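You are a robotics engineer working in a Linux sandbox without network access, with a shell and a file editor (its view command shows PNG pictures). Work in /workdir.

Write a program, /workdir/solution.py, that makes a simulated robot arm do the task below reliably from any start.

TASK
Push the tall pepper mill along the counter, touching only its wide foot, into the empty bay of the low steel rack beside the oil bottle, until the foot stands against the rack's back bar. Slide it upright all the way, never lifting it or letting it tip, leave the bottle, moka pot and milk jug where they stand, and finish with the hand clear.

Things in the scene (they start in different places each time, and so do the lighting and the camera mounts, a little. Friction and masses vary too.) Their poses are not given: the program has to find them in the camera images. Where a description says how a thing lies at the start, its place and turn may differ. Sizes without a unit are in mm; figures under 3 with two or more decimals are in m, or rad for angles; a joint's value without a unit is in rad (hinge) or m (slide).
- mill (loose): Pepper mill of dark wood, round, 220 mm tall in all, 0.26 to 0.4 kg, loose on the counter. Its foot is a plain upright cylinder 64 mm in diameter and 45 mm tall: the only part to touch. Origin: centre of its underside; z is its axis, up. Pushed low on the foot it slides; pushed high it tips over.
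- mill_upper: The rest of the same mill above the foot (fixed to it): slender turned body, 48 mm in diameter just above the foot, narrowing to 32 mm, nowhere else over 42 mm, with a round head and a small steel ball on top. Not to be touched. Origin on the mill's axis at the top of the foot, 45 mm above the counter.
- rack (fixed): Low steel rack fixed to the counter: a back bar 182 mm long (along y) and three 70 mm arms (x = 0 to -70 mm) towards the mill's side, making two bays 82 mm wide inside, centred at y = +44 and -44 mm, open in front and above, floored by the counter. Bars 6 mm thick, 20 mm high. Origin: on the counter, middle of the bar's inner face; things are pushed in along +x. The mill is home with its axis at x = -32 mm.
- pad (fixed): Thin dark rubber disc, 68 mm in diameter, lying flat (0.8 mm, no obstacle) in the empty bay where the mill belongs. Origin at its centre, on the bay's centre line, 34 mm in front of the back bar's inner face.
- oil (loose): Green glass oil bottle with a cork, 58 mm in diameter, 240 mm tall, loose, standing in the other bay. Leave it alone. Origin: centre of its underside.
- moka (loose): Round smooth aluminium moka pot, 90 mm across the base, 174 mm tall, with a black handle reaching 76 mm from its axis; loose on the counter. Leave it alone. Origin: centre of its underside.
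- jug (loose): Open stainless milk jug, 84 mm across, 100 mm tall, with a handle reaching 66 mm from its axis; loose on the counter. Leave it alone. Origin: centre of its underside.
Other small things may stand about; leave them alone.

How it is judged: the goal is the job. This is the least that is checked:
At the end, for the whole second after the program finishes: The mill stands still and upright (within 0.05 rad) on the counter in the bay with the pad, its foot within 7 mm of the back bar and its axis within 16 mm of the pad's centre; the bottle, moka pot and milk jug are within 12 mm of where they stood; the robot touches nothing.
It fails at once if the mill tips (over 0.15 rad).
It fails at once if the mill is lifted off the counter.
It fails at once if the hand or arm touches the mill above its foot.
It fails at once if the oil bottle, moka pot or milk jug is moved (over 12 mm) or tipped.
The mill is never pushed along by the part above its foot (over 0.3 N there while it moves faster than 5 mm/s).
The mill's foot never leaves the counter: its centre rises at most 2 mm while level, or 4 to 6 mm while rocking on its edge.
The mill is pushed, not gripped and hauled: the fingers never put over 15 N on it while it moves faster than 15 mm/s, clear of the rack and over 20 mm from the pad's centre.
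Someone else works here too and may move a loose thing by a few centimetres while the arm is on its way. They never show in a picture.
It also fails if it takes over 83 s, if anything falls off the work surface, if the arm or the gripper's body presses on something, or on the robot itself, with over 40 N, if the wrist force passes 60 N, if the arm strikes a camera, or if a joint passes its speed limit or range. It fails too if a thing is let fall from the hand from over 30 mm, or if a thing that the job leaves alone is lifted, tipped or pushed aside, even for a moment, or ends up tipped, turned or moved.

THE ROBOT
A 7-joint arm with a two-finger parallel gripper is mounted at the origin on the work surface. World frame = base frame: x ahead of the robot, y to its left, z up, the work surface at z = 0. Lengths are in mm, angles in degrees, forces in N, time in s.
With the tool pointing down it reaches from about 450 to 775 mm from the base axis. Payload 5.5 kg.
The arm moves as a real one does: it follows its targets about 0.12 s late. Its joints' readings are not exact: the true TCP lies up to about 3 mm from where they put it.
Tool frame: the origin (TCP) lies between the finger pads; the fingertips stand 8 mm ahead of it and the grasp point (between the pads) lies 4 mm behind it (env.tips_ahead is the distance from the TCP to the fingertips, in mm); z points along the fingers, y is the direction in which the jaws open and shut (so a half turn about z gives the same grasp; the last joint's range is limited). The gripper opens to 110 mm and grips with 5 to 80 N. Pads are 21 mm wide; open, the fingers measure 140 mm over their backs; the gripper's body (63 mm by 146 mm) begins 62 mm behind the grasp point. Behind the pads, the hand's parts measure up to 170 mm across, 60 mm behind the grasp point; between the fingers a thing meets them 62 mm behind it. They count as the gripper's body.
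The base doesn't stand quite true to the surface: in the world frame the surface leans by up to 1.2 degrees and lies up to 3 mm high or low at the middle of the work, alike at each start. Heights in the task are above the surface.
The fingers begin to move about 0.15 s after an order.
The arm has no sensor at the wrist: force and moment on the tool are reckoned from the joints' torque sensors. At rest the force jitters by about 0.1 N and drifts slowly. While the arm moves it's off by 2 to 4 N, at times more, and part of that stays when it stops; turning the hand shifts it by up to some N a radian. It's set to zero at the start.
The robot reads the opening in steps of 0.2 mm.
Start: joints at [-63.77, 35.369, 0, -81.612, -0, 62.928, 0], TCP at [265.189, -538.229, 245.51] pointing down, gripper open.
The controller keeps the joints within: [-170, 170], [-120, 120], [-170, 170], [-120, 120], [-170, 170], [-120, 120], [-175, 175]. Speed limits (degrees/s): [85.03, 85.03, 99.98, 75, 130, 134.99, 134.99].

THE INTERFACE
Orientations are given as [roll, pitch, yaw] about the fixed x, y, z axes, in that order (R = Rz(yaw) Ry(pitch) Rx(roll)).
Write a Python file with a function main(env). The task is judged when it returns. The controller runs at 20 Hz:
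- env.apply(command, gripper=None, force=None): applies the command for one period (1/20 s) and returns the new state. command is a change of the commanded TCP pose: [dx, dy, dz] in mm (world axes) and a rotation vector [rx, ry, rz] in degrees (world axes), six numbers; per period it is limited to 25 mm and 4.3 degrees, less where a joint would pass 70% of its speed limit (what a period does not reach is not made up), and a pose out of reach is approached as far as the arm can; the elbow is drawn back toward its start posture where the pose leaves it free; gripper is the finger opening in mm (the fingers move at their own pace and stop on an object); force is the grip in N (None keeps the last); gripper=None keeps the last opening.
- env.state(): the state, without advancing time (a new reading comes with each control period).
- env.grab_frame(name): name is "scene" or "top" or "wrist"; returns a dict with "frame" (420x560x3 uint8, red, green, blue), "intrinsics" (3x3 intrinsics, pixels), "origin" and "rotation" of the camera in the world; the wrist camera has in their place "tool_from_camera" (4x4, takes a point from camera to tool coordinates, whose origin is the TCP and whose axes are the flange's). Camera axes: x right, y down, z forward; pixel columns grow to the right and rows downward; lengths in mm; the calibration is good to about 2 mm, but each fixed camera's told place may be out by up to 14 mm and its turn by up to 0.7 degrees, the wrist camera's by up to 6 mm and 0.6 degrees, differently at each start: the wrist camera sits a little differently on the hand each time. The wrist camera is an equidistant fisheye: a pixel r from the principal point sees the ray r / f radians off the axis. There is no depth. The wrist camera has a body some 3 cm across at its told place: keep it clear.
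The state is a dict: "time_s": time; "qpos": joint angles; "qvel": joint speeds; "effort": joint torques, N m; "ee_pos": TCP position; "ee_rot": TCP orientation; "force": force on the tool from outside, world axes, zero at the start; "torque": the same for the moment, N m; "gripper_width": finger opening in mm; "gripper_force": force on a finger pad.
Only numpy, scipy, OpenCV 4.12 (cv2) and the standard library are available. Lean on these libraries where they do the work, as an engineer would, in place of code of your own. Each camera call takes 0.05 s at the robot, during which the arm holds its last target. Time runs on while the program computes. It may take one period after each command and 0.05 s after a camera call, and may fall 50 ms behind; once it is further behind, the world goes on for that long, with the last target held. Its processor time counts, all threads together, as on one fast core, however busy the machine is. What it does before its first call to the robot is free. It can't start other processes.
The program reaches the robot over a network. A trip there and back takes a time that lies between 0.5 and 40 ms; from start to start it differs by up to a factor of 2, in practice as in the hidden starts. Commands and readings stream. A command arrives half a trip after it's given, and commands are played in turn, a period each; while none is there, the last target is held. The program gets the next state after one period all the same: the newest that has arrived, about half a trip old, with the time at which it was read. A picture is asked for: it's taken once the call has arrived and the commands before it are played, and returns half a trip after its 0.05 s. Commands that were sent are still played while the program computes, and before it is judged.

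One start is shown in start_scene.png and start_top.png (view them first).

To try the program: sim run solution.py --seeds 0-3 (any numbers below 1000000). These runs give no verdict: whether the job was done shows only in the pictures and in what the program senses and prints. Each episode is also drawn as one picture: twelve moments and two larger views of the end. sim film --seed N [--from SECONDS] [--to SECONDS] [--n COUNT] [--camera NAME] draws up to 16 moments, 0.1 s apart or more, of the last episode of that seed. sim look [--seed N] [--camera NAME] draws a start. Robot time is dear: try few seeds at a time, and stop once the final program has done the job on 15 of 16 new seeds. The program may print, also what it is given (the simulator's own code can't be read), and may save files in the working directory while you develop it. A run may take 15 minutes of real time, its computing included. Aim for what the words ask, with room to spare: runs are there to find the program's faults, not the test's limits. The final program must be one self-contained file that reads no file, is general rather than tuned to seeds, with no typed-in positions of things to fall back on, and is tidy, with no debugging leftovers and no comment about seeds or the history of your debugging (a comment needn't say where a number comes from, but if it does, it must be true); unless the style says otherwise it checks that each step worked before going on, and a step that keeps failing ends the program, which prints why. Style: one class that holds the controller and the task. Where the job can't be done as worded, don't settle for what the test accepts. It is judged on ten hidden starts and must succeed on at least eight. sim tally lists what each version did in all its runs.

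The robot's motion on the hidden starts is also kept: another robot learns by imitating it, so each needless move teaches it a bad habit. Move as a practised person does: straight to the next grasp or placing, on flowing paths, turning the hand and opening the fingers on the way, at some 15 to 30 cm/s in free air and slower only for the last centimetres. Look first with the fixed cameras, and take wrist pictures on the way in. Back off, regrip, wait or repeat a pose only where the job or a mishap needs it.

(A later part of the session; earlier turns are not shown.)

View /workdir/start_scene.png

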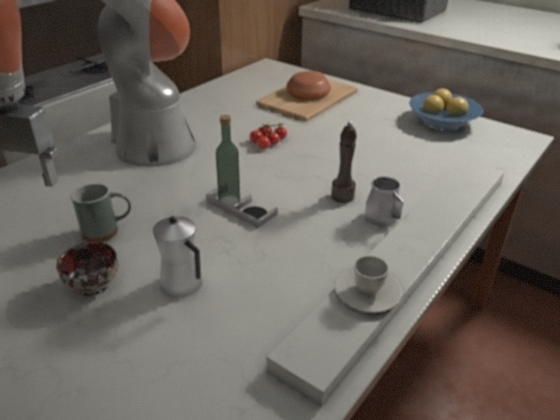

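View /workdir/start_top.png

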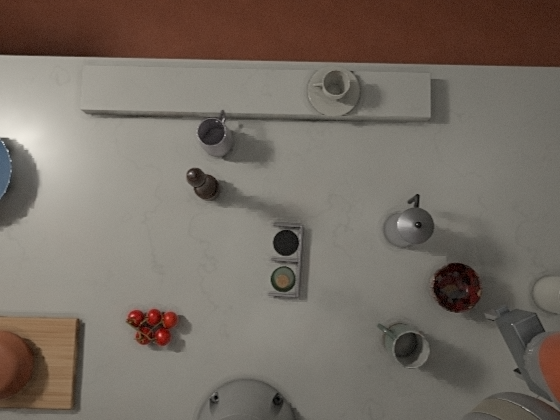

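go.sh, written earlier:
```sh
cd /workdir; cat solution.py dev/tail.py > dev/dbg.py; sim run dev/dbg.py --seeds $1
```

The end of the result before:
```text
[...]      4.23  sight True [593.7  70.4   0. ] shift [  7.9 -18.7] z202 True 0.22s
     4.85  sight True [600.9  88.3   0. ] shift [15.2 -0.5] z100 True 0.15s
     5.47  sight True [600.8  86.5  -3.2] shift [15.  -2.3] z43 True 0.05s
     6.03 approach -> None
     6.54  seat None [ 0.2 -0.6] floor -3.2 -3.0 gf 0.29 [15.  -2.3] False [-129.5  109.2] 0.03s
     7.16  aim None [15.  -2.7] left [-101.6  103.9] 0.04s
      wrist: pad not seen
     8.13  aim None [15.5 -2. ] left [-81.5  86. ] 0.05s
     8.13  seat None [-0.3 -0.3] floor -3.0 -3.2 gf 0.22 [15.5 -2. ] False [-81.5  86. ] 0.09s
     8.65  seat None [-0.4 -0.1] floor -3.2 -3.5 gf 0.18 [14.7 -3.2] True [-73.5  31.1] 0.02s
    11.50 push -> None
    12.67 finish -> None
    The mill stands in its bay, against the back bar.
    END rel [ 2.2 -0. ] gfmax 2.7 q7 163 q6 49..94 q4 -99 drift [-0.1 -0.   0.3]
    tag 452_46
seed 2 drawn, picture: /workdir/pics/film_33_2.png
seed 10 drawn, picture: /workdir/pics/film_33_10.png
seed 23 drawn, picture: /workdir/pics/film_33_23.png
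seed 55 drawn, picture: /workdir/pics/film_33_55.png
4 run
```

```bash
cd /workdir && wc solution.py && sed -n 1,420p solution.py
```

```bash
cd /workdir && sed -n 421,1000p solution.py
```

```bash
cd /workdir && cat dev/go.sh dev/tail.py dev/gt.py; ls pics | tail -20; ls dev dev/data | head -80
```

```text
  913  6086 47736 solution.py
"""Push the pepper mill, by its foot, into the empty bay of the rack.

The hand leans back, away from the tall mill, and its two fingertips, a little apart, form a
notch in which the round foot centres itself as it is pushed. The top camera finds the things,
an optimiser lays out a push that keeps the wide hand clear of them, the wrist camera guides the
fingertips to the foot, and the finger pads feel the foot arrive at the back bar.

Lengths are in mm, angles in degrees. A "stance" is a row (x, y, height, heading, pitch, lean,
opening): the mill's axis, the height at which the fingertips meet the foot, and how the hand is held.
"""
from collections import deque
from functools import partial
from types import SimpleNamespace

import cv2
import numpy as np
from scipy.interpolate import BSpline, interp1d
from scipy.optimize import least_squares
from scipy.spatial.transform import Rotation, Slerp

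PERIOD = 0.05
PICTURE_AGE = 0.055          # s by which a picture is older than the state that follows it
EDGE_BIAS = 0.25             # pixels by which blur makes dark things look smaller
UP = np.array([0.0, 0.0, 1.0])

# The things. Outlines for keeping clear are stacks of spheres: (height, radius).
FOOT_RADIUS, FOOT_HEIGHT = 32.0, 45.0
MILL_HEIGHTS = np.r_[0, 11, 22, 33, 44, 46:221:7]
MILL_RADII = np.interp(MILL_HEIGHTS, (44, 46, 65, 100, 155, 180, 195, 205, 220), (32, 24, 19, 16, 20.5, 21, 17, 11, 7))
BODY, HEAD = MILL_HEIGHTS > FOOT_HEIGHT, MILL_HEIGHTS > 150
PAD_RADIUS, BAY_PITCH, HOME_PAST_PAD = 34.0, 88.0, 2.0
ARMS = np.array([(2, y, 0) for y in (-44, 44, 132)], float)      # middles of the rack's arms, from the pad
STACKS = {
    "bottle": [(z, 30) for z in range(20, 161, 20)] + [(185, 20), (205, 18), (225, 18)],
    "moka pot": [(10, 46), (35, 43), (60, 40), (85, 39), (110, 41), (135, 44)],
    "jug": [(15, 43), (35, 43), (60, 40), (82, 39)],
}
HANDLES = {"moka pot": (76.0, 135.0), "jug": (66.0, 85.0)}       # reach, height of the top bar

# The hand, in the tool frame: rounded boxes (centre, half size, rounding).
TIP_EDGE = np.array([-10.5, 0.0, 8.0])       # middle of the fingertips' leading edge
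HAND = [((0, 0, -29), (11, 36, 37), 0),                           # fingers
        ((0, 0, -103), (31.5, 73, 37), 0),                        # gripper body
        ((-67, 18, -130), (8, 8, 8), 12),                         # camera
        ((0, 0, -180), (12, 12, 2), 42),                          # flange
        ((0, 0, -275), (10, 10, 20), 68)]                         # wrist
SHOULDER, UPPER_ARM, FOREARM, WRIST_BACK = 360.0, 420.0, 400.0, 275.5
SPAN_RANGE, WRIST_BEND_RANGE, LAST_JOINT_RANGE = (411.0, 815.0), 120.0, 175.0

# The push.
PUSH_HEIGHT, PITCH, OPENING = 28.0, 42.0, 36.0
HOLD = 12.0                  # angle by which the foot's course stays inside the fingertips' notch
HOOK = np.array([(55, 215), (58, 130), (52, 55), (38, 6)], float)  # way in: (back, up) from the foot
EXIT = np.array([(18, 1), (36, 22), (42, 85)], float)              # way out
CRUISE_HEIGHT = 295.0
PUSH_SPEED, TOUCH_SPEED, CREEP_SPEED = 150.0, 35.0, 8.0           # mm/s
OVERRUN = 8.0                # how far past home to feel for the back bar
GRIP = 6.0                   # N
ATTEMPTS = 3
SAFE_SHARE = 0.45            # of the least room asked for, below which a push is refused
KNOTS, SAMPLES = 8, 40
CELL = 2.0                   # grid of the maps made from the top camera


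# ---------------------------------------------------------------- geometry

def direction(angle):
    a = np.radians(angle)
    return np.stack([np.cos(a), np.sin(a), np.zeros_like(a)], -1)


def bearing(v):
    return np.degrees(np.arctan2(v[..., 1], v[..., 0]))


def wrap(angle):
    return (angle + 180) % 360 - 180


def norm(v):
    return np.sqrt((v * v).sum(-1))


def rpy(angles):
    return Rotation.from_euler("xyz", angles, degrees=True)


def circle(radius, z):
    return radius * direction(np.arange(0, 360, 7.5)) + z * UP


def corners(xs, ys, zs):
    return np.array([(x, y, z) for x in xs for y in ys for z in zs], float)


def box_gap(points, centre, half):
    """Signed distance from points to a box."""
    q = abs(points - centre) - half
    return norm(np.maximum(q, 0)) + np.minimum(np.maximum(np.maximum(q[..., 0], q[..., 1]), q[..., 2]), 0)


def spline(points):
    """Smooth curve over 0..1 that starts and ends on its control points."""
    return BSpline(np.r_[0, 0, 0, np.linspace(0, 1, len(points) - 2), 1, 1, 1], points, 3)


def hand_pose(stance, back=0.0, up=0.0):
    """TCP position and rotation matrix that seat the foot, or stand back and up from there."""
    ahead, left = direction(stance[..., 3]), direction(stance[..., 3] + 90)
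    pitch, lean = np.radians(stance[..., 4:5]), np.radians(stance[..., 5:6])
    top = UP * np.cos(lean) + left * np.sin(lean)
    x = -ahead * np.cos(pitch) - top * np.sin(pitch)
    y = left * np.cos(lean) - UP * np.sin(lean)
    z = ahead * np.sin(pitch) - top * np.cos(pitch)
    rot = np.stack([x, y, z], -1)
    seat = np.sqrt(np.maximum(FOOT_RADIUS ** 2 - (stance[..., 6:] / 2 * np.cos(lean)) ** 2, 0))
    return stance[..., :3] - ahead * (seat + back) + UP * up - rot @ TIP_EDGE, rot


def arm_posture(pos, rot):
    """Shoulder-to-wrist span, elbow bend, wrist bend and last joint's angle, with the elbow upright."""
    wrist = pos - WRIST_BACK * rot[..., 2] - SHOULDER * UP
    span = norm(wrist)
    cos_bend = (span ** 2 - UPPER_ARM ** 2 - FOREARM ** 2) / (2 * UPPER_ARM * FOREARM)
    bend = np.arccos(np.clip(cos_bend, -1, 1))
    dip = np.arctan2(UPPER_ARM * np.sin(bend), FOREARM + UPPER_ARM * np.cos(bend))
    slope = (np.arcsin(wrist[..., 2] / span) - dip)[..., None]
    forearm = direction(bearing(wrist)) * np.cos(slope) + UP * np.sin(slope)
    side = direction(bearing(wrist) + 90)
    hand = np.stack([np.cross(side, forearm), side, forearm], -2) @ rot
    last = wrap(np.degrees(np.arctan2(hand[..., 2, 1], -hand[..., 2, 0])) - 110) + 110
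    return span, np.degrees(bend), np.degrees(np.arccos(np.clip(hand[..., 2, 2], -1, 1))), last


def steering(stances):
    """Angle between the foot's course and the hand's heading, and the angle to spare before it rolls out."""
    step, mid = np.diff(stances, axis=-2), (stances[..., 1:, :] + stances[..., :-1, :]) / 2
    off = wrap(bearing(step) - mid[..., 3])
    spin_drag = np.degrees(np.arctan2(20 * np.radians(step[..., 3]), norm(step[..., :2])))
    notch = np.degrees(np.arcsin(np.clip(mid[..., 6] * np.cos(np.radians(mid[..., 5])) / (2 * FOOT_RADIUS), 0, 1)))
    in_bay = np.clip(1.5 - norm(mid[..., :2] - stances[..., -1:, :2]) / 25, 0, 1)      # too late to stray far
    return off, notch - np.maximum(abs(off), abs(off + spin_drag)) + 16 * in_bay


def timetable(pos, rot, limit, start, end):
    """Times at which to pass the poses of a path, within speed and acceleration limits."""
    step = np.diff(pos, axis=0)
    ds = norm(step) + 1e-6
    turn = np.degrees((Rotation.from_matrix(rot[1:]) * Rotation.from_matrix(rot[:-1]).inv()).magnitude())
    ds = np.maximum(ds, 0.5 * turn)
    _, bend, _, last = arm_posture(pos, rot)
    curve = norm(np.gradient(step / ds[:, None], axis=0)) / ds
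    cap = np.min([limit[1:], np.sqrt(700 / (curve + 1e-9)), 50 * ds / (turn + 1e-9),
                  38 * ds / (abs(np.diff(bend)) + 1e-9), 70 * ds / (abs(wrap(np.diff(last))) + 1e-9)], axis=0)
    v = np.r_[start, cap[:-1], min(end, cap[-1])]
    accel = np.clip(3 * limit[1:], 150, 600)
    for i in range(len(ds)):
        v[i + 1] = min(v[i + 1], np.sqrt(v[i] ** 2 + 2 * accel[i] * ds[i]))
    for i in reversed(range(len(ds))):
        v[i] = min(v[i], np.sqrt(v[i + 1] ** 2 + 2 * accel[i] * ds[i]))
    return np.r_[0, np.cumsum(2 * ds / (v[1:] + v[:-1]))]


# ---------------------------------------------------------------- pictures

def make_view(shot, rot, origin, fisheye):
    rgb = shot["frame"].astype(np.float32)
    gray = cv2.GaussianBlur(cv2.transform(rgb, np.full((1, 3), 1 / 3)), (0, 0), 0.65)
    return SimpleNamespace(rgb=rgb, gray=gray, log=np.log(gray + 10), K=np.asarray(shot["intrinsics"]),
                           rot=rot, origin=np.asarray(origin, float), fisheye=fisheye)


def project(view, points):
    q = (points - view.origin) @ view.rot
    if view.fisheye:
        r = np.hypot(q[..., 0], q[..., 1]) + 1e-9
        scale = np.arctan2(r, q[..., 2]) / r
    else:
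        scale = 1 / q[..., 2]
    return q[..., :2] * scale[..., None] * view.K[0, 0] + view.K[:2, 2]


def sample(image, pixels):
    flat = pixels.reshape(-1, pixels.shape[-2], 2).astype(np.float32)
    return cv2.remap(image, flat, None, cv2.INTER_LINEAR,
                     borderMode=cv2.BORDER_REPLICATE).reshape(pixels.shape[:-1])


def colours(view):
    """Masks (0..1) of how each pixel differs from the counter, which fills most of the picture."""
    tone = np.log(cv2.GaussianBlur(view.rgb, (0, 0), 1.0) + 10)
    r, g, b = cv2.split(tone - np.median(tone[::6, ::6].reshape(-1, 3), axis=0))
    dark, warm = np.clip(-(r + g + b) / 1.05, 0, 1), np.clip((r - b) / 0.08, 0, 1)
    green, red = np.clip((g - np.maximum(r, b)) / 0.06, 0, 1), np.clip((r - g - 0.4) / 0.3, 0, 1)
    wood = dark * warm * np.clip((r - g) / 0.05, 0, 1) * (1 - red)
    vivid = np.maximum(np.maximum(r, g), b) - np.minimum(np.minimum(r, g), b) > 0.35
    return SimpleNamespace(dark=dark, warm=warm, green=green, wood=wood, vivid=vivid.astype(np.float32))


def window(centre, half):
    """Grid of places on the counter, shaped (rows, columns, 3)."""
    xs, ys = (c + np.arange(-h, h + 1, CELL) for c, h in zip(centre, np.broadcast_to(half, 2)))
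    return np.stack(np.meshgrid(xs, ys, [0.0]), -1)[:, :, 0]


def level(view, image, grid, z):
    """The top camera's image as it lies on the plane at height z, over the grid."""
    plane = np.c_[CELL * np.eye(3)[:, :2], grid[0, 0] + z * UP - view.origin]
    return cv2.warpPerspective(image, view.K @ view.rot.T @ plane, grid.shape[1::-1],
                               flags=cv2.INTER_LINEAR | cv2.WARP_INVERSE_MAP, borderMode=cv2.BORDER_REPLICATE)


def disc_map(view, mask, grid, z, radius):
    """Mean of a mask over a level disc about each place."""
    kernel = cv2.getStructuringElement(cv2.MORPH_ELLIPSE, (2 * int(radius / CELL) + 1,) * 2).astype(np.float32)
    return cv2.filter2D(level(view, mask, grid, z), -1, kernel / kernel.sum())


def ring_map(view, grid, z, radius, faint, dark_inside=True):
    """How well the picture's edges follow a level circle about each place; weaker than faint counts little."""
    image = level(view, view.log, grid, z)
    gx, gy = cv2.Sobel(image, -1, 1, 0, scale=1 / 8), cv2.Sobel(image, -1, 0, 1, scale=1 / 8)
    size = np.sqrt(gx * gx + gy * gy + faint ** 2)
    gx, gy = gx / size, gy / size
    around = window((0, 0), CELL * (int(radius / CELL) + 3))
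    weight = np.exp(-0.5 * ((norm(around) - radius) / 1.5) ** 2)
    angle = bearing(around)
    if not dark_inside:
        gx, gy, angle = gx * gx - gy * gy, 2 * gx * gy, 2 * angle
    kernel = (direction(angle) * (weight / weight.sum())[..., None]).astype(np.float32)
    return cv2.filter2D(gx, -1, kernel[..., 0]) + cv2.filter2D(gy, -1, kernel[..., 1])


def likeness(name, view, tint, grid):
    """For each place, how much the top picture looks as if the named thing stood there (about 0..1)."""
    if name == "bottle":
        return (disc_map(view, tint.green, grid, 60, 26) + disc_map(view, tint.warm, grid, 238, 10)) / 2
    if name == "pad":
        return (ring_map(view, grid, 0, PAD_RADIUS, 0.04) + disc_map(view, tint.dark, grid, 0, 28)) / 2
    if name == "mill":
        return (disc_map(view, tint.wood, grid, 30, 30) + disc_map(view, tint.wood, grid, 175, 18)
                + ring_map(view, grid, 40, FOOT_RADIUS, 0.04) + ring_map(view, grid, 168, 21, 0.04)
                - 2 * disc_map(view, tint.warm, grid, 100, 70)) / 3
    if name == "moka pot":
        return (ring_map(view, grid, 148, 41.5, 0.008, False) + ring_map(view, grid, 167, 7, 0.06)) / 1.6
    return (ring_map(view, grid, 100, 31.5, 0.015) + ring_map(view, grid, 100, 32.5, 0.015, False)
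            + ring_map(view, grid, 25, 42, 0.008, False) + disc_map(view, tint.dark, grid, 100, 26)) / 3.4


def best_place(score, grid, allowed):
    at = np.unravel_index(np.where(allowed, score, -9).argmax(), score.shape)
    return grid[at].copy(), float(score[at])


def behind_column(view, points, base, radius, heights):
    """Which points are hidden by, or seen against, an upright column."""
    along = (base[2] + heights - view.origin[2]) / (points[..., 2:] - view.origin[2])
    passing = view.origin[:2] + along[..., None] * (points - view.origin)[..., None, :2]
    return ((norm(passing - base[:2]) < radius) & (along > 0)).any(-1)


def bars_score(view, pad, heading, side, bottle):
    """How sharply edges line up with the bars of a rack; the bottle's bay lies to the left if side is 1."""
    ahead, left = direction(heading), direction(heading + 90)
    bars = [(37 * ahead + 44 * side * left, left, ahead, 88)]
    bars += [(y * side * left, ahead, left, 33) for y in (-44, 44, 132)]
    score = 0.0
    for middle, along, across, half in bars:
        line = pad + 12 * UP + middle + np.arange(-half, half, 2.5)[:, None] * along
        line = line[~behind_column(view, line, bottle, 38, np.arange(0, 241, 40.0))]
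        if len(line) > 5:
            slope = np.diff(sample(view.log, project(view, line + np.arange(-8, 9)[:, None, None] * across)), axis=0)
            score += len(line) * np.mean(np.mean(slope / np.hypot(slope, 0.015), axis=1) ** 2)
    return score


def handle_bearing(view, name, place):
    """Direction in which a thin bar sticks out from a pot."""
    reach, height = HANDLES[name]
    angles = np.arange(0, 360, 4.0)
    out, across = direction(angles)[:, None], direction(angles + 90)[:, None]
    line = place + height * UP + np.linspace(reach - 24, reach - 5, 8)[:, None] * out
    strips = np.array([sample(view.log, project(view, line + k * across)) for k in range(-14, 15, 2)])
    edges = abs(np.diff(strips, axis=0).mean(-1))
    return angles[(np.minimum(edges[3:7].max(0), edges[7:11].max(0)) - edges[[0, 1, 12, 13]].mean(0)).argmax()]


def outline(view, vertices, count):
    """Points along the outline of a convex body, and their outward normals in the picture."""
    hull = cv2.convexHull(project(view, vertices).astype(np.float32), returnPoints=False)[:, 0]
    loop = vertices[np.r_[hull, hull[0]]]
    run = np.r_[0, np.cumsum(norm(np.diff(project(view, loop), axis=0)))]
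    spots = (np.arange(count) + 0.5) / count * run[-1]
    before, points, after = (np.stack([np.interp(spots + d, run, c) for c in loop.T], 1) for d in (-0.2, 0, 0.2))
    tangent = project(view, after) - project(view, before)
    return points, tangent[:, ::-1] * (1, -1) / norm(tangent)[:, None]


def foot_outline(view, place, above=0.0):
    """The foot's outline where it is free of the mill's body, from a height up."""
    points, normals = outline(view, np.vstack([circle(FOOT_RADIUS, 1), circle(FOOT_RADIUS, FOOT_HEIGHT - 1)]) + place, 90)
    free = ~behind_column(view, points, place, MILL_RADII[BODY] + 3, MILL_HEIGHTS[BODY])
    free &= points[:, 2] > place[2] + above
    return points[free], normals[free]


def top_outline(view, place):
    """The outlines of the head and the foot's upper rim; from above, the foot's wall mirrors the counter."""
    head = np.vstack([circle(r, z) for r, z in zip(MILL_RADII[HEAD][:-2], MILL_HEIGHTS[HEAD])])
    points, normals = outline(view, head + place, 60)
    free = ~behind_column(view, points, place, MILL_RADII[~HEAD] + 1, MILL_HEIGHTS[~HEAD])
    return tuple(np.vstack(pair) for pair in zip((points[free], normals[free]), foot_outline(view, place, 35)))


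def mill_silhouette(view, place):
    """Points that are seen on the whole mill, and points seen just beside it."""
    rings = list(zip(MILL_RADII, MILL_HEIGHTS))[::2]
    on = np.vstack([circle(0.6 * r, z)[::12] for r, z in rings]) + place
    beside = np.vstack([circle(r + 8, z)[::3] for r, z in rings]) + place
    beside = beside[~behind_column(view, beside, place, MILL_RADII + 5, MILL_HEIGHTS)]
    return [p[((q := project(view, p)) > 0).all(1) & (q < view.gray.shape[::-1]).all(1)] for p in (on, beside)]


def pad_outline(view, place):
    return outline(view, circle(PAD_RADIUS, 0.8) + place, 72)


def finger_pads_outline(view, offset, opening):
    pads = [outline(view, corners((-10.4, 10.4), side * (opening / 2 + np.array([0, 2.9])), (-18.5, 8)) + offset, 40)
            for side in (1, -1)]
    return tuple(np.vstack(part) for part in zip(*pads))


def best_shift(view, points, normals, shifts):
    """The shift that best lays an outline around something dark."""
    pixels = project(view, points + shifts[:, None])
    contrast = sample(view.log, pixels + 2 * normals) - sample(view.log, pixels - 2 * normals)
    return shifts[np.clip(contrast, -0.4, 0.4).mean(1).argmax()]


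def fit_outline(view, model, place, axes):
    """Move a dark thing's outline, along the first axes, onto the picture's edges.

    Returns its place and the share of the outline that lies on an edge."""
    place = np.array(place, float)
    for reach in (4, 2.5, 1.5, 1.5):
        points, normals = model(view, place)
        if len(points) < 12:
            return place, 0.0
        pixels, rows = project(view, points), np.arange(len(points))
        steps = np.arange(-reach - 1, reach + 1.01, 0.5)
        profile = sample(view.gray, pixels[:, None] + steps[:, None] * normals[:, None])
        rise = profile[:, 2:] - profile[:, :-2]
        peak = 1 + (rise[:, 1:-1] * np.exp(-0.5 * (steps[2:-2] / reach) ** 2)).argmax(1)
        near = np.clip(peak[:, None] + np.arange(-3, 4), 0, rise.shape[1] - 1)
        mass = np.maximum(rise[rows[:, None], near] - 0.5 * rise[rows, peak][:, None], 1e-9)
        error = (mass * steps[1:-1][near]).sum(1) / mass.sum(1) + EDGE_BIAS
        strength = np.clip(rise[rows, peak] / (profile[rows, peak + 1] + 10) / 0.08, 0, 1)
        slope = np.stack([((project(view, points + d) - pixels) * normals).sum(1) for d in np.eye(3)[:axes]], 1)
        move = np.zeros(axes)
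        for _ in range(5):
            weight = strength / (1 + ((error - slope @ move) / (0.35 * reach)) ** 2)
            move = np.linalg.solve((slope.T * weight) @ slope + 0.01 * np.eye(axes), (slope.T * weight) @ error)
        place[:axes] += move
    return place, float(np.mean(strength * (abs(error - slope @ move) < 1)))


# ---------------------------------------------------------------- the task

class MillPusher:
    """Finds the mill and its bay, plans the push and drives the arm through it."""

    def __init__(self, env):
        self.env = env
        self.basis = spline(np.eye(KNOTS))(np.linspace(0, 1, SAMPLES))
        self.shift = np.zeros(3)       # robot's coordinates less the top camera's
        self.history = deque(maxlen=5)
        self.note(env.state())
        self.sync()

    # ------------------------------------------------------------ finding things

    def survey(self, view):
        """Find everything in a top picture, in the top camera's coordinates."""
        tint = colours(view)
        grid = window((540, -80), (280, 520))
        free = np.ones(grid.shape[:2], bool)

        def find(name, allowed):
            place, score = best_place(likeness(name, view, tint, grid), grid, allowed & free)
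            if score < 0.55:
                raise RuntimeError(f"cannot find the {name} in the top picture")
            free[norm(grid - place) < 50] = False
            return place

        bottle = find("bottle", True)
        pad = find("pad", abs(norm(grid - bottle) - BAY_PITCH) < 20)
        mill = find("mill", norm(grid - pad) > 70)
        self.pad, _ = fit_outline(view, pad_outline, pad, 2)
        self.mill, _ = self.refine_mill(view, mill)
        self.places = {"bottle": bottle, "moka pot": find("moka pot", True), "jug": find("jug", True)}
        self.handles = {name: handle_bearing(view, name, self.places[name]) for name in HANDLES}

        across = bearing(bottle - self.pad)
        self.side = 1 if direction(across - 90) @ (self.pad - self.mill) > 0 else -1
        turns = np.arange(-9, 9.1, 0.5)
        headings = across - 93 * self.side + turns
        scores = [bars_score(view, self.pad, h, self.side, bottle) for h in headings]
        self.heading = wrap(headings[np.argmax(scores * np.exp(-0.5 * (turns / 12) ** 2))])

        self.clutter = self.find_clutter(view, tint)

    def find_clutter(self, view, tint):
        """Points just inside the rims of other, coloured things on the counter."""
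        grid = window((480, -80), (340, 520))
        mask = cv2.erode((level(view, tint.vivid, grid, 25) > 0.5).astype(np.uint8), np.ones((7, 7), np.uint8))
        rims, _ = cv2.findContours(mask, cv2.RETR_EXTERNAL, cv2.CHAIN_APPROX_NONE)
        cells = np.vstack([np.empty((0, 2), int)] + [rim[::12, 0] for rim in rims])
        spots = grid[cells[:, 1], cells[:, 0]]
        for known in (self.mill, *self.places.values()):
```

```text
            spots = spots[~behind_column(view, spots + 25 * UP, known, 50, np.arange(0, 241, 40.0))]
        return spots

    def recheck(self, view, tint):
        """Update the loose things from a new top picture; whatever the arm hides stays as it was.

        Returns whether anything has been moved."""
        moved = False
        for name in HANDLES:
            grid = window(self.places[name][:2], 112)
            place, score = best_place(likeness(name, view, tint, grid), grid, norm(grid - self.places[name]) < 60)
            if score > 0.76 and norm(place - self.places[name]) > 5:
                self.places[name] = place
                self.handles[name] = handle_bearing(view, name, place)
                moved = True
        return moved

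    def mill_from_above(self, view, tint, near, reach):
        """The mill's place in a top picture, or None if it is not plainly seen."""
        grid = window(near[:2], reach + 72)
        place, score = best_place(likeness("mill", view, tint, grid), grid, norm(grid - near) < reach)
        place, share = self.refine_mill(view, place)
        return place if score > 0.5 and share > 0.55 else None

    @staticmethod
    def refine_mill(view, place):
        steps = np.arange(-12, 13, 2.0)
        return fit_outline(view, top_outline, place + best_shift(view, *top_outline(view, place), corners(steps, steps, [0])), 2)

    def calibrate_wrist_camera(self):
        """Find where the wrist camera really sits from how it sees the finger pads."""
        shot = self.env.grab_frame("wrist")
        self.mount = np.array(shot["tool_from_camera"])
        view = make_view(shot, self.mount[:3, :3], self.mount[:3, 3], True)
        model = partial(finger_pads_outline, opening=self.state["gripper_width"])
        shifts = corners(*[np.arange(-7.5, 7.6, 1.5)] * 3)
        offset, share = fit_outline(view, model, best_shift(view, *model(view, np.zeros(3)), shifts), 3)
        if share > 0.5:
            self.mount[:3, 3] -= offset
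        else:
            print("The finger pads are not plainly seen; using the wrist camera's told place.")

    def look_top(self):
        shot = self.env.grab_frame("top")
        self.note(self.env.state())
        return make_view(shot, rpy(shot["rotation"]).as_matrix(), shot["origin"], False)

    def look_wrist(self):
        shot = self.env.grab_frame("wrist")
        self.note(self.env.state())
        pos, rot = self.pose_in_picture()
        return make_view(shot, rot @ self.mount[:3, :3], pos + rot @ self.mount[:3, 3], True)

    def pose_in_picture(self):
        """The measured TCP pose at the moment of the picture just taken."""
        times = [s["time_s"] for s in self.history]
        when = np.clip(times[-1] - PICTURE_AGE, times[0], times[-1])
        pos = interp1d(times, [s["ee_pos"] for s in self.history], axis=0)(when)
        return pos, Slerp(times, rpy([s["ee_rot"] for s in self.history]))(when).as_matrix()

    def foot_from_wrist(self, view, near, reach, above=0.0, axes=3):
        """The middle of the foot's underside in a wrist picture, or None if it is not plainly seen."""
        model = partial(foot_outline, above=above)
        parts, wood = mill_silhouette(view, near), colours(view).wood
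        if min(map(len, parts)) < 8:
            return None
        steps, fine = np.arange(-reach, reach + 1, 5.0), np.arange(-8, 9, 2.0)
        shifts = corners(steps, steps, [0])
        on, beside = (sample(wood, project(view, part + shifts[:, None])).mean(1) for part in parts)
        start = near + shifts[(on - beside).argmax()]
        if (on - beside).max() < 0.3:
            return None
        start += best_shift(view, *model(view, start), corners(fine, fine, [0]))
        place, share = fit_outline(view, model, start, axes if norm(view.origin - near) < 280 else 2)
        return place if share > 0.45 and abs(place[2]) < 15 else None

    def pad_from_wrist(self, view, foot):
        """The pad's place from what a wrist picture shows of its rim, or None if that is too little."""
        near = self.pad + self.shift + foot[2] * UP
        axes = self.bay_axes()

        def model(view, place):
            points, normals = pad_outline(view, place)
            rays = (view.origin - points) / (view.origin - points)[:, 2:]
            crossing = (points + np.array([7, 14, 22])[:, None, None] * rays - near) @ axes
            hidden = (box_gap(crossing[..., None, :], ARMS, (38, 5, 30)) < 0).any((0, 2))
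            hidden |= behind_column(view, points, foot, MILL_RADII + 2, MILL_HEIGHTS)
            hidden |= behind_column(view, points, self.places["bottle"] + self.shift, 34, np.arange(0, 200, 20.0))
            pixels = project(view, points)
            hidden |= ((pixels < 8) | (pixels > np.subtract(view.gray.shape[::-1], 8))).any(1)
            return points[~hidden], normals[~hidden]

        steps = np.arange(-8, 8.1, 1.0)
        shifts = corners(steps[::2] / 2, steps, [0]) @ axes.T
        points, normals = model(view, near)
        if len(points) < 12:
            return None
        place, share = fit_outline(view, model, near + best_shift(view, points, normals, shifts), 2)
        return place if share > 0.8 and norm(place - near) < 11 else None

    def bay_axes(self):
        """Columns: into the bay, towards the bottle's bay, up."""
        return np.stack([direction(self.heading), self.side * direction(self.heading + 90), UP], 1)

    # ------------------------------------------------------------ planning

    def obstacles(self):
        """Groups of spheres (x, y, z, radius) to keep clear of, in the robot's coordinates."""
        groups = []
        for name, place in self.places.items():
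            spheres = [(*place[:2], z, r) for z, r in STACKS[name]]
            if name in HANDLES:
                reach, height = HANDLES[name]
                grip = place + (reach - 12) * direction(self.handles[name])
                spheres += [(*grip[:2], height - drop, 16) for drop in (0, 25, 50)]
            groups.append(np.array(spheres, float))
        groups.append(np.c_[self.clutter + 35 * UP, np.full(len(self.clutter), 14)])
        lane = np.linspace(self.mill - 150 * direction(self.heading), self.pad, 12)[:, None, :2]
        groups = [g[norm(g[:, :2] - lane).min(0) < 260] for g in groups]
        return [g + np.r_[self.shift, 0] for g in groups if len(g)]

    def margins(self, stances, stand_off, groups):
        """Room left at each stance (last axis), with the least and the wanted value of each kind."""
        pos, rot = hand_pose(stances, stand_off[:, :1], stand_off[:, 1:])
        spheres = np.vstack(groups)
        firsts = np.cumsum([0] + [len(g) for g in groups[:-1]])
        local = ((spheres[:, :3] - pos[..., None, :]) @ rot)
        hand = np.min([box_gap(local, c, h) - r for c, h, r in HAND], axis=0) - spheres[:, 3]
        foot = norm(stances[..., None, :2] - spheres[:, :2]) - spheres[:, 3] - np.where(spheres[:, 2] < 70, FOOT_RADIUS, 21)

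        axes, origin = self.bay_axes(), self.pad + self.shift
        in_rack = (stances[..., :3] * (1, 1, 0) - origin) @ axes
        mouth = box_gap(in_rack[..., None, :], ARMS, (38, 3, 50)) - FOOT_RADIUS
        tips = corners((-11, -4, 4, 11), (-1, 1), (8.5, -6)) * np.where((0, 1, 0), stances[..., None, 6:] / 2 + 15.5, 1)
        tips = pos[..., None, :] + tips @ rot.swapaxes(-1, -2)
        beside_bay = np.array([(2, -88, 0), (2, 88, 0)])
        fingers = box_gap(((tips - origin) @ axes)[..., None, :], beside_bay, (38, 47, 20)).min(-2)
        body = pos[..., 2] + rot[..., 2, :] @ HAND[1][0] - abs(rot[..., 2, :]) @ HAND[1][1]
        camera = norm((pos + rot @ HAND[2][0] - stances[..., :3])[..., :2]) - 18 - MILL_RADII[HEAD].max()
        span, _, wrist_bend, last = arm_posture(pos, rot)
        upper_tip = stances[..., 2] + stances[..., 6] / 2 * abs(np.sin(np.radians(stances[..., 5])))

        kinds = [(np.minimum.reduceat(hand, firsts, axis=-1), 9, 28),
                 (np.minimum.reduceat(foot, firsts, axis=-1), 9, 28),
                 (mouth, 6.5, 9), (fingers, 5, 8),
                 (tips[..., 2].min(-1, keepdims=True), 7, 9), (body[..., None], 12, 42),
                 (camera[..., None], 14, 25),
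                 (FOOT_HEIGHT - upper_tip[..., None], 7, 10),
                 (np.stack([span - SPAN_RANGE[0], SPAN_RANGE[1] - span], -1), 10, 28),
                 (np.stack([wrist_bend - 8, WRIST_BEND_RANGE - wrist_bend, LAST_JOINT_RANGE - abs(last)], -1), 8, 16)]
        least, wanted = (np.concatenate([np.full(k[0].shape[-1], k[i]) for k in kinds]) for i in (1, 2))
        return np.concatenate([k[0] for k in kinds], -1), least, wanted

    def path_costs(self, knots, start, hold):
        """Residuals that make a push short, smooth and steerable; hold ties the hand to its start."""
        s = self.basis @ knots
        step, bend = np.diff(s, axis=-2), np.diff(s, 2, axis=-2)
        length = norm(step[..., :2]) + 1e-3
        off, spare = steering(s)
        home = self.pad + self.shift + HOME_PAST_PAD * direction(self.heading)
        terms = [np.r_[30, 30, [hold] * 5] * (s[..., 0, :] - start), 8 * (s[..., -1, :2] - home[:2]),
                 0.35 * length, 4 * np.diff(length), 3 * bend[..., 0], 3 * bend[..., 1],
                 0.07 * off, 2 * np.maximum(HOLD - spare, 0), 0.3 * wrap(bearing(step[..., -2:, :]) - self.heading),
                 60 * step[..., 2], 0.2 * (s[..., 2] - PUSH_HEIGHT),
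                 0.6 * step[..., 3], 2.5 * bend[..., 3],
                 1.2 * step[..., 4], 0.07 * (s[..., 4] - PITCH), 3 * np.maximum(abs(s[..., 4] - 45) - 15, 0),
                 30 * step[..., 5], 0.13 * s[..., 5],
                 2 * step[..., 6], 0.25 * (s[..., 6] - OPENING), 3 * np.maximum(s[..., 6] - OPENING, 0)]
        return np.concatenate(terms, -1)

    def optimise(self, knots, hold, rounds):
        """Improve a push's control points. Returns them, their cost, and whether the push is safe."""
        basis = np.vstack([self.basis[[0] * len(HOOK)], self.basis, self.basis[[-1] * len(EXIT)]])
        stand_off = np.vstack([HOOK, np.zeros((SAMPLES, 2)), EXIT])
        start, groups, h = np.r_[self.foot[:2], knots[0, 2:]], self.obstacles(), 1e-3

        def crowding(stances):
            room, least, wanted = self.margins(stances, stand_off, groups)
            return np.hypot(3 * np.maximum(least - room, 0), 0.35 * np.maximum(wanted - room, 0))

        def residuals(x):
            k = x.reshape(KNOTS, 7)
            return np.r_[self.path_costs(k, start, hold), crowding(basis @ k).ravel()]

        def jacobian(x):
            k = x.reshape(KNOTS, 7)
            path = self.path_costs(k + h * np.eye(x.size + 1, x.size, -1).reshape(-1, KNOTS, 7), start, hold)
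            room = crowding(basis @ k + h * np.eye(8, 7, -1)[:, None])
            chained = np.einsum("cim,ik->imkc", room[1:] - room[0], basis)
            return np.vstack([(path[1:] - path[0]).T, chained.reshape(-1, x.size)]) / h

        result = least_squares(residuals, knots.ravel(), jacobian, method="lm", x_scale=1.0, ftol=2e-3, max_nfev=rounds)
        knots = result.x.reshape(KNOTS, 7)
        room, least, _ = self.margins(basis @ knots, stand_off, groups)
        return knots, result.cost, (room > SAFE_SHARE * least).all() and steering(self.basis @ knots)[1].min() > HOLD / 2

    def first_guess(self, swerve, lean, height):
        """Control points of a push that bows sideways by swerve and enters the bay straight."""
        ahead, left = direction(self.heading)[:2], direction(self.heading + 90)[:2]
        home = (self.pad + self.shift)[:2] + HOME_PAST_PAD * ahead
        share = np.array([0, 0.08, 0.26, 0.5, 0.75, 1])[:, None]
        lead = min(75, 0.6 * (home - self.foot[:2]) @ ahead) * ahead
        line = self.foot[:2] + share * (home - lead - self.foot[:2]) + swerve * np.sin(np.pi * share) * left
        line = np.vstack([line, home - 0.4 * lead, home])
        headings = self.heading + np.clip(wrap(bearing(np.gradient(line, axis=0)) - self.heading), -50, 50)
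        knots = np.tile([0, 0, height, 0, PITCH, lean, OPENING], (KNOTS, 1))
        knots[:, :2], knots[:, 3] = line, headings
        return knots

    def plan(self):
        """Lay out the push: the direct one if it has room, else the best of some detours."""
        tries = []
        for guess in ((0, 0, PUSH_HEIGHT), (-60, -15, PUSH_HEIGHT), (60, 15, PUSH_HEIGHT), (-70, 0, 38)):
            tries.append(self.optimise(self.first_guess(*guess), 0, 40))
            if tries[-1][2] and tries[-1][1] < 650:
                break
        self.knots, _, safe = min(tries, key=lambda t: (not t[2], t[1]))
        if not safe:
            raise RuntimeError("the hand has no room to push the mill into the bay without touching something")

    # ------------------------------------------------------------ moving

    def note(self, state):
        self.state = state
        if not self.history or state["time_s"] > self.history[-1]["time_s"]:
            self.history.append(state)

    def sync(self):
        """With the arm at rest, take its measured pose as the commanded one."""
        self.pos, self.rot = np.array(self.state["ee_pos"], float), rpy(self.state["ee_rot"])
        self.trail = deque([self.pos], maxlen=8)

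    def command(self, pos, rot, opening=None):
        turn = (rot * self.rot.inv()).as_rotvec(degrees=True)
        self.note(self.env.apply(np.r_[pos - self.pos, turn], gripper=opening, force=GRIP))
        self.pos, self.rot = pos, rot
        self.trail.append(pos)

    def pause(self, periods):
        for _ in range(periods):
            self.command(self.pos, self.rot)

    def follow(self, path, limit, start, end, pushing=False):
        """Drive along path(u) -> (positions, rotations, openings), yielding u after each period.

        limit(positions) gives the speed allowed. The path may change on the way. A pushing hand
        then edges over to it as it goes; a free hand slows down until it is back on it."""
        us = np.linspace(0, 1, 240)
        pos, rot, _ = path(us)
        times = timetable(pos, rot, limit(pos), start, end)
        now, pace = 0.0, 1.0
        while now < times[-1]:
            here = path(np.interp([now], times, us))
            gap, twist = self.pos - here[0][0], (self.rot * Rotation.from_matrix(here[1][0]).inv()).as_rotvec()
            if not pushing:
                catch_up = 0.08 * (norm(gap) + 100 * norm(twist)) / 3
                pace += 0.6 * (np.clip((times[-1] - now + 0.1) / (catch_up + 0.1), 0.1, 1) - pace)
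            now += pace * PERIOD
            u = np.interp([now], times, us)
            pos, rot, opening = (part[0] for part in path(u))
            gap *= 1 - min(0.3, (0.12 * norm(pos - here[0][0]) if pushing else 5) / (norm(gap) + 1e-9))
            twist *= 1 - min(0.3, np.radians(1.2) / (norm(twist) + 1e-9))
            self.command(pos + gap, Rotation.from_rotvec(twist) * Rotation.from_matrix(rot), float(opening))
            yield u[0]

    def poses(self, stances, stand_off=None):
        """Poses and openings for stances on the counter as it has been measured."""
        back, up = (0, 0) if stand_off is None else (stand_off[:, :1], stand_off[:, 1:])
        pos, rot = hand_pose(stances, back, up)
        return pos + self.foot[2] * UP, rot, np.broadcast_to(stances[..., 6], pos.shape[:-1])

    def seated_foot(self):
        """Where the foot was in the picture just taken, if it sat in the fingertips."""
        pos, rot = self.pose_in_picture()
        across = rot[:, 1] * (1, 1, 0)
        seat = np.sqrt(FOOT_RADIUS ** 2 - (self.state["gripper_width"] / 2 * norm(across)) ** 2)
        return np.r_[(pos + rot @ TIP_EDGE + seat * direction(bearing(across) - 90))[:2], self.foot[2]]

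    def off_track(self):
        """Whether the TCP is away from the places it was lately sent through, as at a joint's limit."""
        trail = np.array(self.trail)
        return norm(np.linspace(trail[:-1], trail[1:], 8) - self.state["ee_pos"]).min() > 3.5

    def felt(self):
        """Change in the force on the tool over the last few readings."""
        return norm(np.subtract(self.state["force"], self.history[0]["force"]))

    # ------------------------------------------------------------ the steps

    def way_in(self, origin, first_rot):
        """A path that arcs over everything and hooks down behind the mill, up to its foot."""
        def path(u):
            behind = (self.knots[0, :3] - origin) @ direction(self.knots[0, 3]) - FOOT_RADIUS
            stand_off = np.vstack([(np.clip(behind, -25, HOOK[0, 0]), 0), HOOK, (14, 0), (0, 0)])
            hook, rot, opening = self.poses(self.knots[0], stand_off)
            hook[0, 2] = CRUISE_HEIGHT
            share = np.array([0.15, 0.55])
            radius = norm(origin[:2]) + share * (norm(hook[0, :2]) - norm(origin[:2]))
            arc = radius[:, None] * direction(bearing(origin) + share * (bearing(hook[0]) - bearing(origin)))
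            turned = np.clip(u / 0.42, 0, 1)
            turning = Slerp([0, 1], Rotation.from_matrix([first_rot, rot]))(turned * turned * (3 - 2 * turned))
            points = np.vstack([origin, arc + CRUISE_HEIGHT * UP, hook])
            return spline(points)(u), turning.as_matrix(), np.full(len(u), opening[0])
        return path

    def sight_mill(self):
        """Look for the mill and suit the plan to it, and to anything that has been moved.

        Returns whether the wrist camera saw the foot."""
        foot = self.foot_from_wrist(self.look_wrist(), self.foot, 55)
        settled = self.sighted and foot is not None and norm((foot - self.foot)[:2]) < 8
        before = self.mill
        if not settled:
            view = self.look_top()
            tint = colours(view)
            self.recheck(view, tint)
            mill = self.mill_from_above(view, tint, self.mill, 70)
            if mill is not None:
                self.mill = mill
            elif foot is not None:
                self.mill = (foot - self.shift) * (1, 1, 0)
        self.sighted = foot is not None and norm((foot - self.mill)[:2]) < 35
        if not self.sighted:
            foot = self.mill + self.shift + self.foot[2] * UP
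        self.shift = (foot - self.mill) * (1, 1, 0)
        moved = self.mill - before
        knots = self.knots.copy()
        knots[:, :2] += (foot - self.foot - moved + np.linspace(1, 0, KNOTS)[:, None] * moved)[:, :2]
        self.foot = foot
        self.knots, _, self.safe = self.optimise(knots, 10 if settled else 0.7, 3 if settled else 8)
        return self.sighted

    def approach(self):
        """Fly in behind the mill, looking on the way. Returns what went wrong, if anything."""
        path = self.way_in(self.pos, self.rot.as_matrix())
        looks, self.sighted = [0.5, 0.7, 0.9], False

        def limit(pos):
            return np.interp(norm(pos - pos[-1]), (4, 25, 130), (TOUCH_SPEED, 80, 290))

        for u in self.follow(path, limit, 0, TOUCH_SPEED):
            if u > 0.45 and (self.felt() > 15 or u < 0.9 and self.state["gripper_force"] > 1):
                return "the hand met something on its way in"
            if u > 0.8 and self.off_track():
                return "the arm does not follow its path"
            if looks and u > looks[0]:
                looks.pop(0)
                if not self.sight_mill() and not looks:
                    return "the wrist camera does not see the foot"
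                if not self.safe:
                    return "things have moved and the planned push has no room"
        return None

    def correct_aim(self, change):
        """Move the bay, and the push with it, by a change found in a picture."""
        self.shift = self.shift + change * (1, 1, 0)
        self.knots[:, :2] += change[:2]

    def check_from_wrist(self):
        """Check that the foot sits in the fingertips, measure the counter's height and, near the bay, aim at the pad."""
        view = self.look_wrist()
        seat = self.seated_foot()
        foot = self.foot_from_wrist(view, seat, 25, above=20)
        if foot is not None:
            self.slack = (foot - seat) * (1, 1, 0)
            self.counter += np.clip(foot[2] - self.counter, -3, 3)
        if norm(self.slack) > 12 or foot is None and self.state["gripper_force"] < 0.05:
            return "the foot has left the fingertips"
        if norm(seat - self.pad - self.shift) > 150:
            return None
        pad = self.pad_from_wrist(view, np.r_[(seat + self.slack)[:2], self.counter])
        if pad is not None:
            axes = self.bay_axes()
            self.correct_aim(axes @ ((pad - self.pad - self.shift) @ axes * (0.4, 1, 0)))
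            self.aimed = True
        return None if self.aimed else self.check_from_above()

    def check_from_above(self):
        """Aim by how the top camera sees the mill lie to the bay, and check that the way is still free."""
        view = self.look_top()
        tint = colours(view)
        foot = (self.seated_foot() + self.slack) * (1, 1, 0)
        mill = self.mill_from_above(view, tint, foot - self.shift, 12)
        if mill is not None:
            self.correct_aim(0.7 * np.clip(foot - mill - self.shift, -6, 6))
        if self.recheck(view, tint):
            rest = self.basis @ self.knots
            rest = rest[norm(rest[:, :2] - foot[:2]).argmin():]
            room, least, _ = self.margins(rest, np.zeros((len(rest), 2)), self.obstacles())
            if (room < 0.3 * least).any():
                return "something has been put in the way"
        return None

    def follow_counter(self):
        """Keep the fingertips' height over the sloping counter, but never bear down on the foot."""
        load = self.state["gripper_force"]
        self.foot[2] += np.clip(self.counter - self.foot[2], 0.1 * np.clip((load - 0.6) / 0.3, -1, 1), 0.15)

    def push(self):
        """Push the foot along the plan until it meets the back bar. Returns what went wrong, if anything."""
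        def stances(u):
            s = spline(self.knots)(np.minimum(u / 0.95, 1))
            s[:, :2] += OVERRUN * np.maximum(u - 0.95, 0)[:, None] / 0.05 * direction(self.heading)[:2]
            return s

        def limit(pos):
            run = np.r_[0, np.cumsum(norm(np.diff(pos, axis=0)))]
            return np.minimum(np.interp(run, (5, 50), (TOUCH_SPEED, PUSH_SPEED)),
                              np.interp(run[-1] - OVERRUN - run, (3.5, 14, 35, 60, 110), (CREEP_SPEED, 28, 45, 70, PUSH_SPEED)))

        self.slack, self.counter, self.aimed = np.zeros(3), self.foot[2], False
        length = norm(np.diff(stances(np.linspace(0, 0.95, 100))[:, :2], axis=0)).sum()
        looks = [(length - 20, self.check_from_wrist)] if length > 40 else []
        looks += [(left, check) for left, check in ((length / 2 + 50, self.check_from_above),
                                                    (110, self.check_from_wrist), (62, self.check_from_wrist))
                  if left < length - 55]
        sliding = deque([0.0], maxlen=40)
        for u in self.follow(lambda u: self.poses(stances(u)), limit, TOUCH_SPEED, CREEP_SPEED, pushing=True):
            self.foot[:2] = stances(np.array([u]))[0, :2]
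            left = (self.knots[-1, :2] - self.foot[:2]) @ direction(self.heading)[:2]
            pressure = self.state["gripper_force"] - np.median(sliding)
            if left < 9 and (pressure > 0.8 or self.felt() > 7):
                return None
            if pressure > 7 or self.felt() > (5 if pressure > 1.5 else 12):
                return "the mill or the hand is blocked short of the back bar"
            if self.off_track():
                return "the arm does not follow its path"
            sliding.append(self.state["gripper_force"])
            if left > 25:
                self.follow_counter()
            if looks and length * (1 - u / 0.95) < looks[0][0] and (trouble := looks.pop(0)[1]()):
                return trouble
        return "the back bar was not felt"

    def withdraw(self, steps):
        """Take the load off the fingertips, then move them away by the (back, up) steps."""
        rot, opening = self.rot.as_matrix(), self.state["gripper_width"]
        ahead = direction(bearing(rot[:, 1]) - 90)
        self.command(self.pos - np.clip((self.pos - self.state["ee_pos"]) @ ahead, 0, 10) * ahead, self.rot)
        curve = spline(self.pos + np.vstack([(0, 0), steps]) @ np.array([-ahead, UP]))

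        def path(u):
            return curve(u), np.tile(rot, (len(u), 1, 1)), np.full(len(u), opening)

        for _ in self.follow(path, lambda pos: np.interp(norm(pos - pos[0]), (0, 50), (70, 220)), 20, 0):
            pass
        self.pause(2)

    def start_over(self):
        """After a mishap: rise above everything and look again."""
        rise = max(CRUISE_HEIGHT - self.pos[2], 20)
        self.withdraw([(12, 0), (18, 0.2 * rise), (18, rise)])
        self.pause(4)
        self.sync()
        view = self.look_top()
        tint = colours(view)
        self.recheck(view, tint)
        mill = self.mill_from_above(view, tint, (self.foot - self.shift) * (1, 1, 0), 90)
        self.mill = (self.foot - self.shift) * (1, 1, 0) if mill is None else mill
        self.foot = self.mill + self.shift + self.foot[2] * UP

    def finish(self):
        """Take the hand clear and check that the mill has stayed home. Returns what went wrong, if anything."""
        self.withdraw(EXIT)
        home = self.pad + self.shift + HOME_PAST_PAD * direction(self.heading) + self.foot[2] * UP
        foot = self.foot_from_wrist(self.look_wrist(), home, 30, above=15, axes=2)
        if foot is None:
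            print("The foot was felt to reach the back bar, but is not plainly seen there.")
            return None
        self.foot = foot
        short, aside = (home - foot) @ direction(self.heading), (home - foot) @ direction(self.heading + 90)
        return None if short < 7 and abs(aside) < 12 else "the mill stands short of the back bar"

    def run(self):
        self.survey(self.look_top())
        self.calibrate_wrist_camera()
        self.foot = self.mill.copy()
        for _ in range(ATTEMPTS):
            self.plan()
            trouble = self.approach() or self.push() or self.finish()
            if trouble is None:
                print("The mill stands in its bay, against the back bar.")
                return
            print(f"Mishap: {trouble}.")
            self.start_over()
        raise RuntimeError(f"{ATTEMPTS} attempts failed; in the last, {trouble}")


def main(env):
    try:
        MillPusher(env).run()
    except RuntimeError as error:
        print(f"Stopped: {error}.")
```

```text
cd /workdir; cat solution.py dev/tail.py > dev/dbg.py; sim run dev/dbg.py --seeds $1

# ---- development logging
import pickle, time, glob, os
np.set_printoptions(precision=1, suppress=True, linewidth=200)
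class Rec:
    def __init__(s, env): s.env=env; s.log=[]; s.pics=[]
    def state(s): return s.env.state()
    def apply(s,c,**k):
        r=s.env.apply(c,**k); s.log.append((np.array(c),r,s.m.phase)); return r
    def grab_frame(s,n):
        d=s.env.grab_frame(n); s.pics.append((n,d,s.env.state(),len(s.log))); return d
def main(env):
    rec=Rec(env); m=MillPusher(rec); rec.m=m; m.phase='init'
    T=lambda:'%5.2f'%m.state['time_s']
    def wrap_(name,fn):
        f=getattr(m,name)
        def g(*a,**k):
            t=time.process_time(); r=f(*a,**k); fn(a,r,time.process_time()-t); return r
        setattr(m,name,g)
    for ph in('approach','push','finish','start_over'):
        def mk(ph,f):
            def g():
                m.phase=ph; r=f(); print(T(),ph,'->',r); return r
            return g
        setattr(m,ph,mk(ph,getattr(m,ph)))
    def rel(p): return np.array([(p-m.pad-m.shift)@direction(m.heading),(p-m.pad-m.shift)@direction(m.heading+90)])
    def pl(a,r,t):
        s=m.basis@m.knots; g=m.obstacles(); room=m.margins(s,np.zeros((len(s),2)),g)[0].min(0)
        print('plan %.2fs'%t,'pad',m.pad[:2],'hd %.1f'%m.heading,'mill',rel(m.foot),{k[:3]:rel(p+m.shift).round().tolist() for k,p in m.places.items()},'room %.0f'%room[:len(g)].min(),m.knots[0,2:],m.knots[-1,2:])
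    wrap_('plan',pl)
    wrap_('sight_mill',lambda a,r,t:print(T(),' sight',r,m.foot,'shift',m.shift[:2],'z%.0f'%m.state['ee_pos'][2],getattr(m,'safe',None),'%.2fs'%t))
    wrap_('check_from_wrist',lambda a,r,t:print(T(),' seat',r,m.slack[:2],'floor %.1f %.1f'%(m.foot[2],m.counter),'gf %.2f'%m.state['gripper_force'],m.shift[:2],m.aimed,rel(m.foot),'%.2fs'%t))
    wrap_('check_from_above',lambda a,r,t:print(T(),' aim',r,m.shift[:2],'left',rel(m.foot),'%.2fs'%t))
    wrap_('mill_from_above',lambda a,r,t:r is None and print('  top: mill not seen'))
    wrap_('foot_from_wrist',lambda a,r,t:r is None and print('  wrist: foot not seen'))
    wrap_('pad_from_wrist',lambda a,r,t:r is None and print('  wrist: pad not seen'))
    old={}
    def rc(a,r,t):
        for k,p in m.places.items():
            if k in old and norm(old[k]-p)>1: print('  MOVED',k,p-old[k])
            old[k]=p.copy()
    wrap_('recheck',rc); wrap_('survey',rc)
    try: m.run()
    except RuntimeError as e: print('Stopped',e)
    Q=np.array([l[1]['qpos'] for l in rec.log] or [np.zeros(7)]); gf=[l[1]['gripper_force'] for l in rec.log] or [0]
    print('END rel',rel(m.foot),'gfmax %.1f'%max(gf),'q7 %.0f q6 %.0f..%.0f q4 %.0f'%(Q[:,6].max(),Q[:,5].min(),Q[:,5].max(),Q[:,3].min()),'drift',m.pos-m.state['ee_pos'])
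    tag='%d_%d'%(m.pad[0],-m.pad[1]); print('tag',tag)
    for n in('top','scene'): rec.grab_frame(n)
    pickle.dump((rec.log,rec.pics,{k:v for k,v in m.__dict__.items() if isinstance(v,(np.ndarray,dict,float,int))}),open(f'/workdir/dev/data/r_{tag}.pkl','wb'))
import sys,glob,pickle,cv2; sys.path.insert(0,'..')
import solution as S, numpy as np, fake
from functools import partial
np.set_printoptions(precision=1,suppress=True,linewidth=200)
def whole(view,place):
    P,N=S.foot_outline(view,place)
    head=np.vstack([S.circle(r,z) for z,r in HEAD])+place
    p,n=S.outline(view,head,60); keep=~S.behind_column(view,p,place,np.r_[[35]*3,S.MILL_RADII[:14]+3],np.r_[0,22,44,S.MILL_HEIGHTS[:14]])
    return np.vstack([P,p[keep]]),np.vstack([N,n[keep]])
HEAD=[(155,20.5),(168,19.5),(180,21),(195,17),(205,11)]
ims=[];E=[]
for f in sorted(glob.glob('data/r_*.pkl')):
    log,pics,d=pickle.load(open(f,'rb')); m=S.MillPusher(fake.Env()); m.__dict__.update(d)
    if log[-1][2]!='finish': continue
    A=np.c_[S.direction(m.heading),S.direction(m.heading+90)]
    n,shot,st,i=[p for p in pics if p[0]=='wrist'][-1]; m.history=[l[1] for l in log[i-4:i]]+[st]
    pos,rot=m.pose_in_picture(.05); v=S.make_view(shot,rot@m.mount[:3,:3],pos+rot@m.mount[:3,3],True)
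    h=m.pad+m.shift; h[2]=m.counter; foot=m.foot_from_wrist(v,h+2*A[:,0],30,above=25,axes=2)
    if foot is None: print(f,'no foot'); foot=h+2*A[:,0]
    def arc(view,p):
        P,N=S.pad_outline(view,p); k=~S.behind_column(view,P,foot,31.5,np.arange(1,46,4.)); k&=(P-p)@A[:,0]<5; return P[k],N[k]
    pad,q=max((S.fit_outline(v,arc,foot-2*A[:,0]+k*A[:,1],2) for k in(-6,-3,0,3,6,8)),key=lambda r:r[1]); true=(pad-m.pad)*[1,1,0]
    K=5; im=cv2.resize(shot['frame'][...,::-1].copy(),None,fx=K,fy=K,interpolation=cv2.INTER_CUBIC)
    for p in S.project(v,np.vstack([arc(v,pad)[0],S.foot_outline(v,foot,25)[0]])): cv2.circle(im,tuple(((p+.5)*K).astype(int).tolist()),1,(0,255,0),-1)
    (cv2.getRectSubPix(im,(480,480),tuple(S.project(v,foot+[0,0,15])*K)))
    print(f,'mill-pad',(foot-pad)@A,'q %.2f'%q,'used shift err',(m.shift-true)@A)
    for n,shot,st,i in pics:
        if n=='wrist' and i and log[i-1][2]=='push':
            m.history=[l[1] for l in log[i-4:i]]+[st]; pos,rot=m.pose_in_picture(.05); v=S.make_view(shot,rot@m.mount[:3,:3],pos+rot@m.mount[:3,3],True)
            g=m.seated_foot(pos,rot,st['gripper_width']); g[2]=m.counter; m.dbg=None; p=m.pad_from_wrist(v,g)
            if m.dbg:
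                print('    left %4.0f'%((g-pad)@A[:,0]),'WRIST',None if p is None else (p-pad)@A,len(m.dbg[0][0]),'%.2f'%m.dbg[1])
                K=3; im=cv2.resize(shot['frame'][...,::-1].copy(),None,fx=K,fy=K,interpolation=cv2.INTER_CUBIC)
                for p in S.project(v,m.dbg[0][0]): cv2.circle(im,tuple(((p+.5)*K).astype(int).tolist()),1,(0,255,0),-1)
                ims.append(cv2.getRectSubPix(im,(480,480),tuple(S.project(v,pad)*K)))
        if n=='top' and i and log[i-1][2]=='push':
            m.history=[l[1] for l in log[i-4:i]]+[st]; g=m.seated_foot(*m.pose_in_picture(.05),st['gripper_width'])*[1,1,0]
            v=S.make_view(shot,S.rpy(shot['rotation']).as_matrix(),shot['origin'],False); o=[]
            for model in(S.foot_outline,S.top_outline):
                p,q=S.fit_outline(v,model,g-m.shift,2); o+=[(g-p-true)@A,q]
            print('    left %4.0f'%((g-pad)@A[:,0]),'foot',o[0],'%.2f'%o[1],'whole',o[2],'%.2f'%o[3]); 
            if (g-pad)@A[:,0]>-130: E.append(np.r_[o[0],o[2]])
print(np.mean(E,0),np.std(E,0))
ims+=[ims[0]*0]*12; cv2.imwrite('o.png',cv2.convertScaleAbs(np.vstack([np.hstack(ims[r*4:r*4+4]) for r in range(3)]),alpha=1.5))
look_24.png
look_25.png
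look_26.png
look_27.png
look_28.png
look_29.png
look_3.png
look_30.png
look_31.png
look_32.png
look_33.png
look_4.png
look_5.png
look_6.png
look_7.png
look_8.png
look_9.png
part_0_2.png
part_1_23.png
part_2_55.png
dev:
a1.py
data
data.py
dbg.py
exp1.py
fake.py
go.sh
gt.py
k2.py
k3.py
k4.py
kin.py
layouts.pkl
looks
m2.png
m_scene.png
m_top.png
mont.py
o.png
o2.png
off.py
ov.py
pl.py
probe.py
rp.py
s2.py
s3.py
s4.py
see.py
solution_shim.py
t1.py
t2.py
t3.py
t4.py
t5.py
t6.py
t7.py
tail.py
vis.py
w.png
worlds.pkl
z1.png
z2.png
z3.png
zoom.py

dev/data:
e1.pkl
r_384_180.pkl
r_452_46.pkl
r_467_88.pkl
r_468_215.pkl
r_513_111.pkl
r_588_91.pkl
r_608_43.pkl
r_621_103.pkl
r_622_85.pkl
r_691_170.pkl
s0.pkl
s1.pkl
s10.pkl
s11.pkl
s2.pkl
s3.pkl
s4.pkl
s5.pkl
s6.pkl
s7.pkl
s8.pkl
s9.pkl
```

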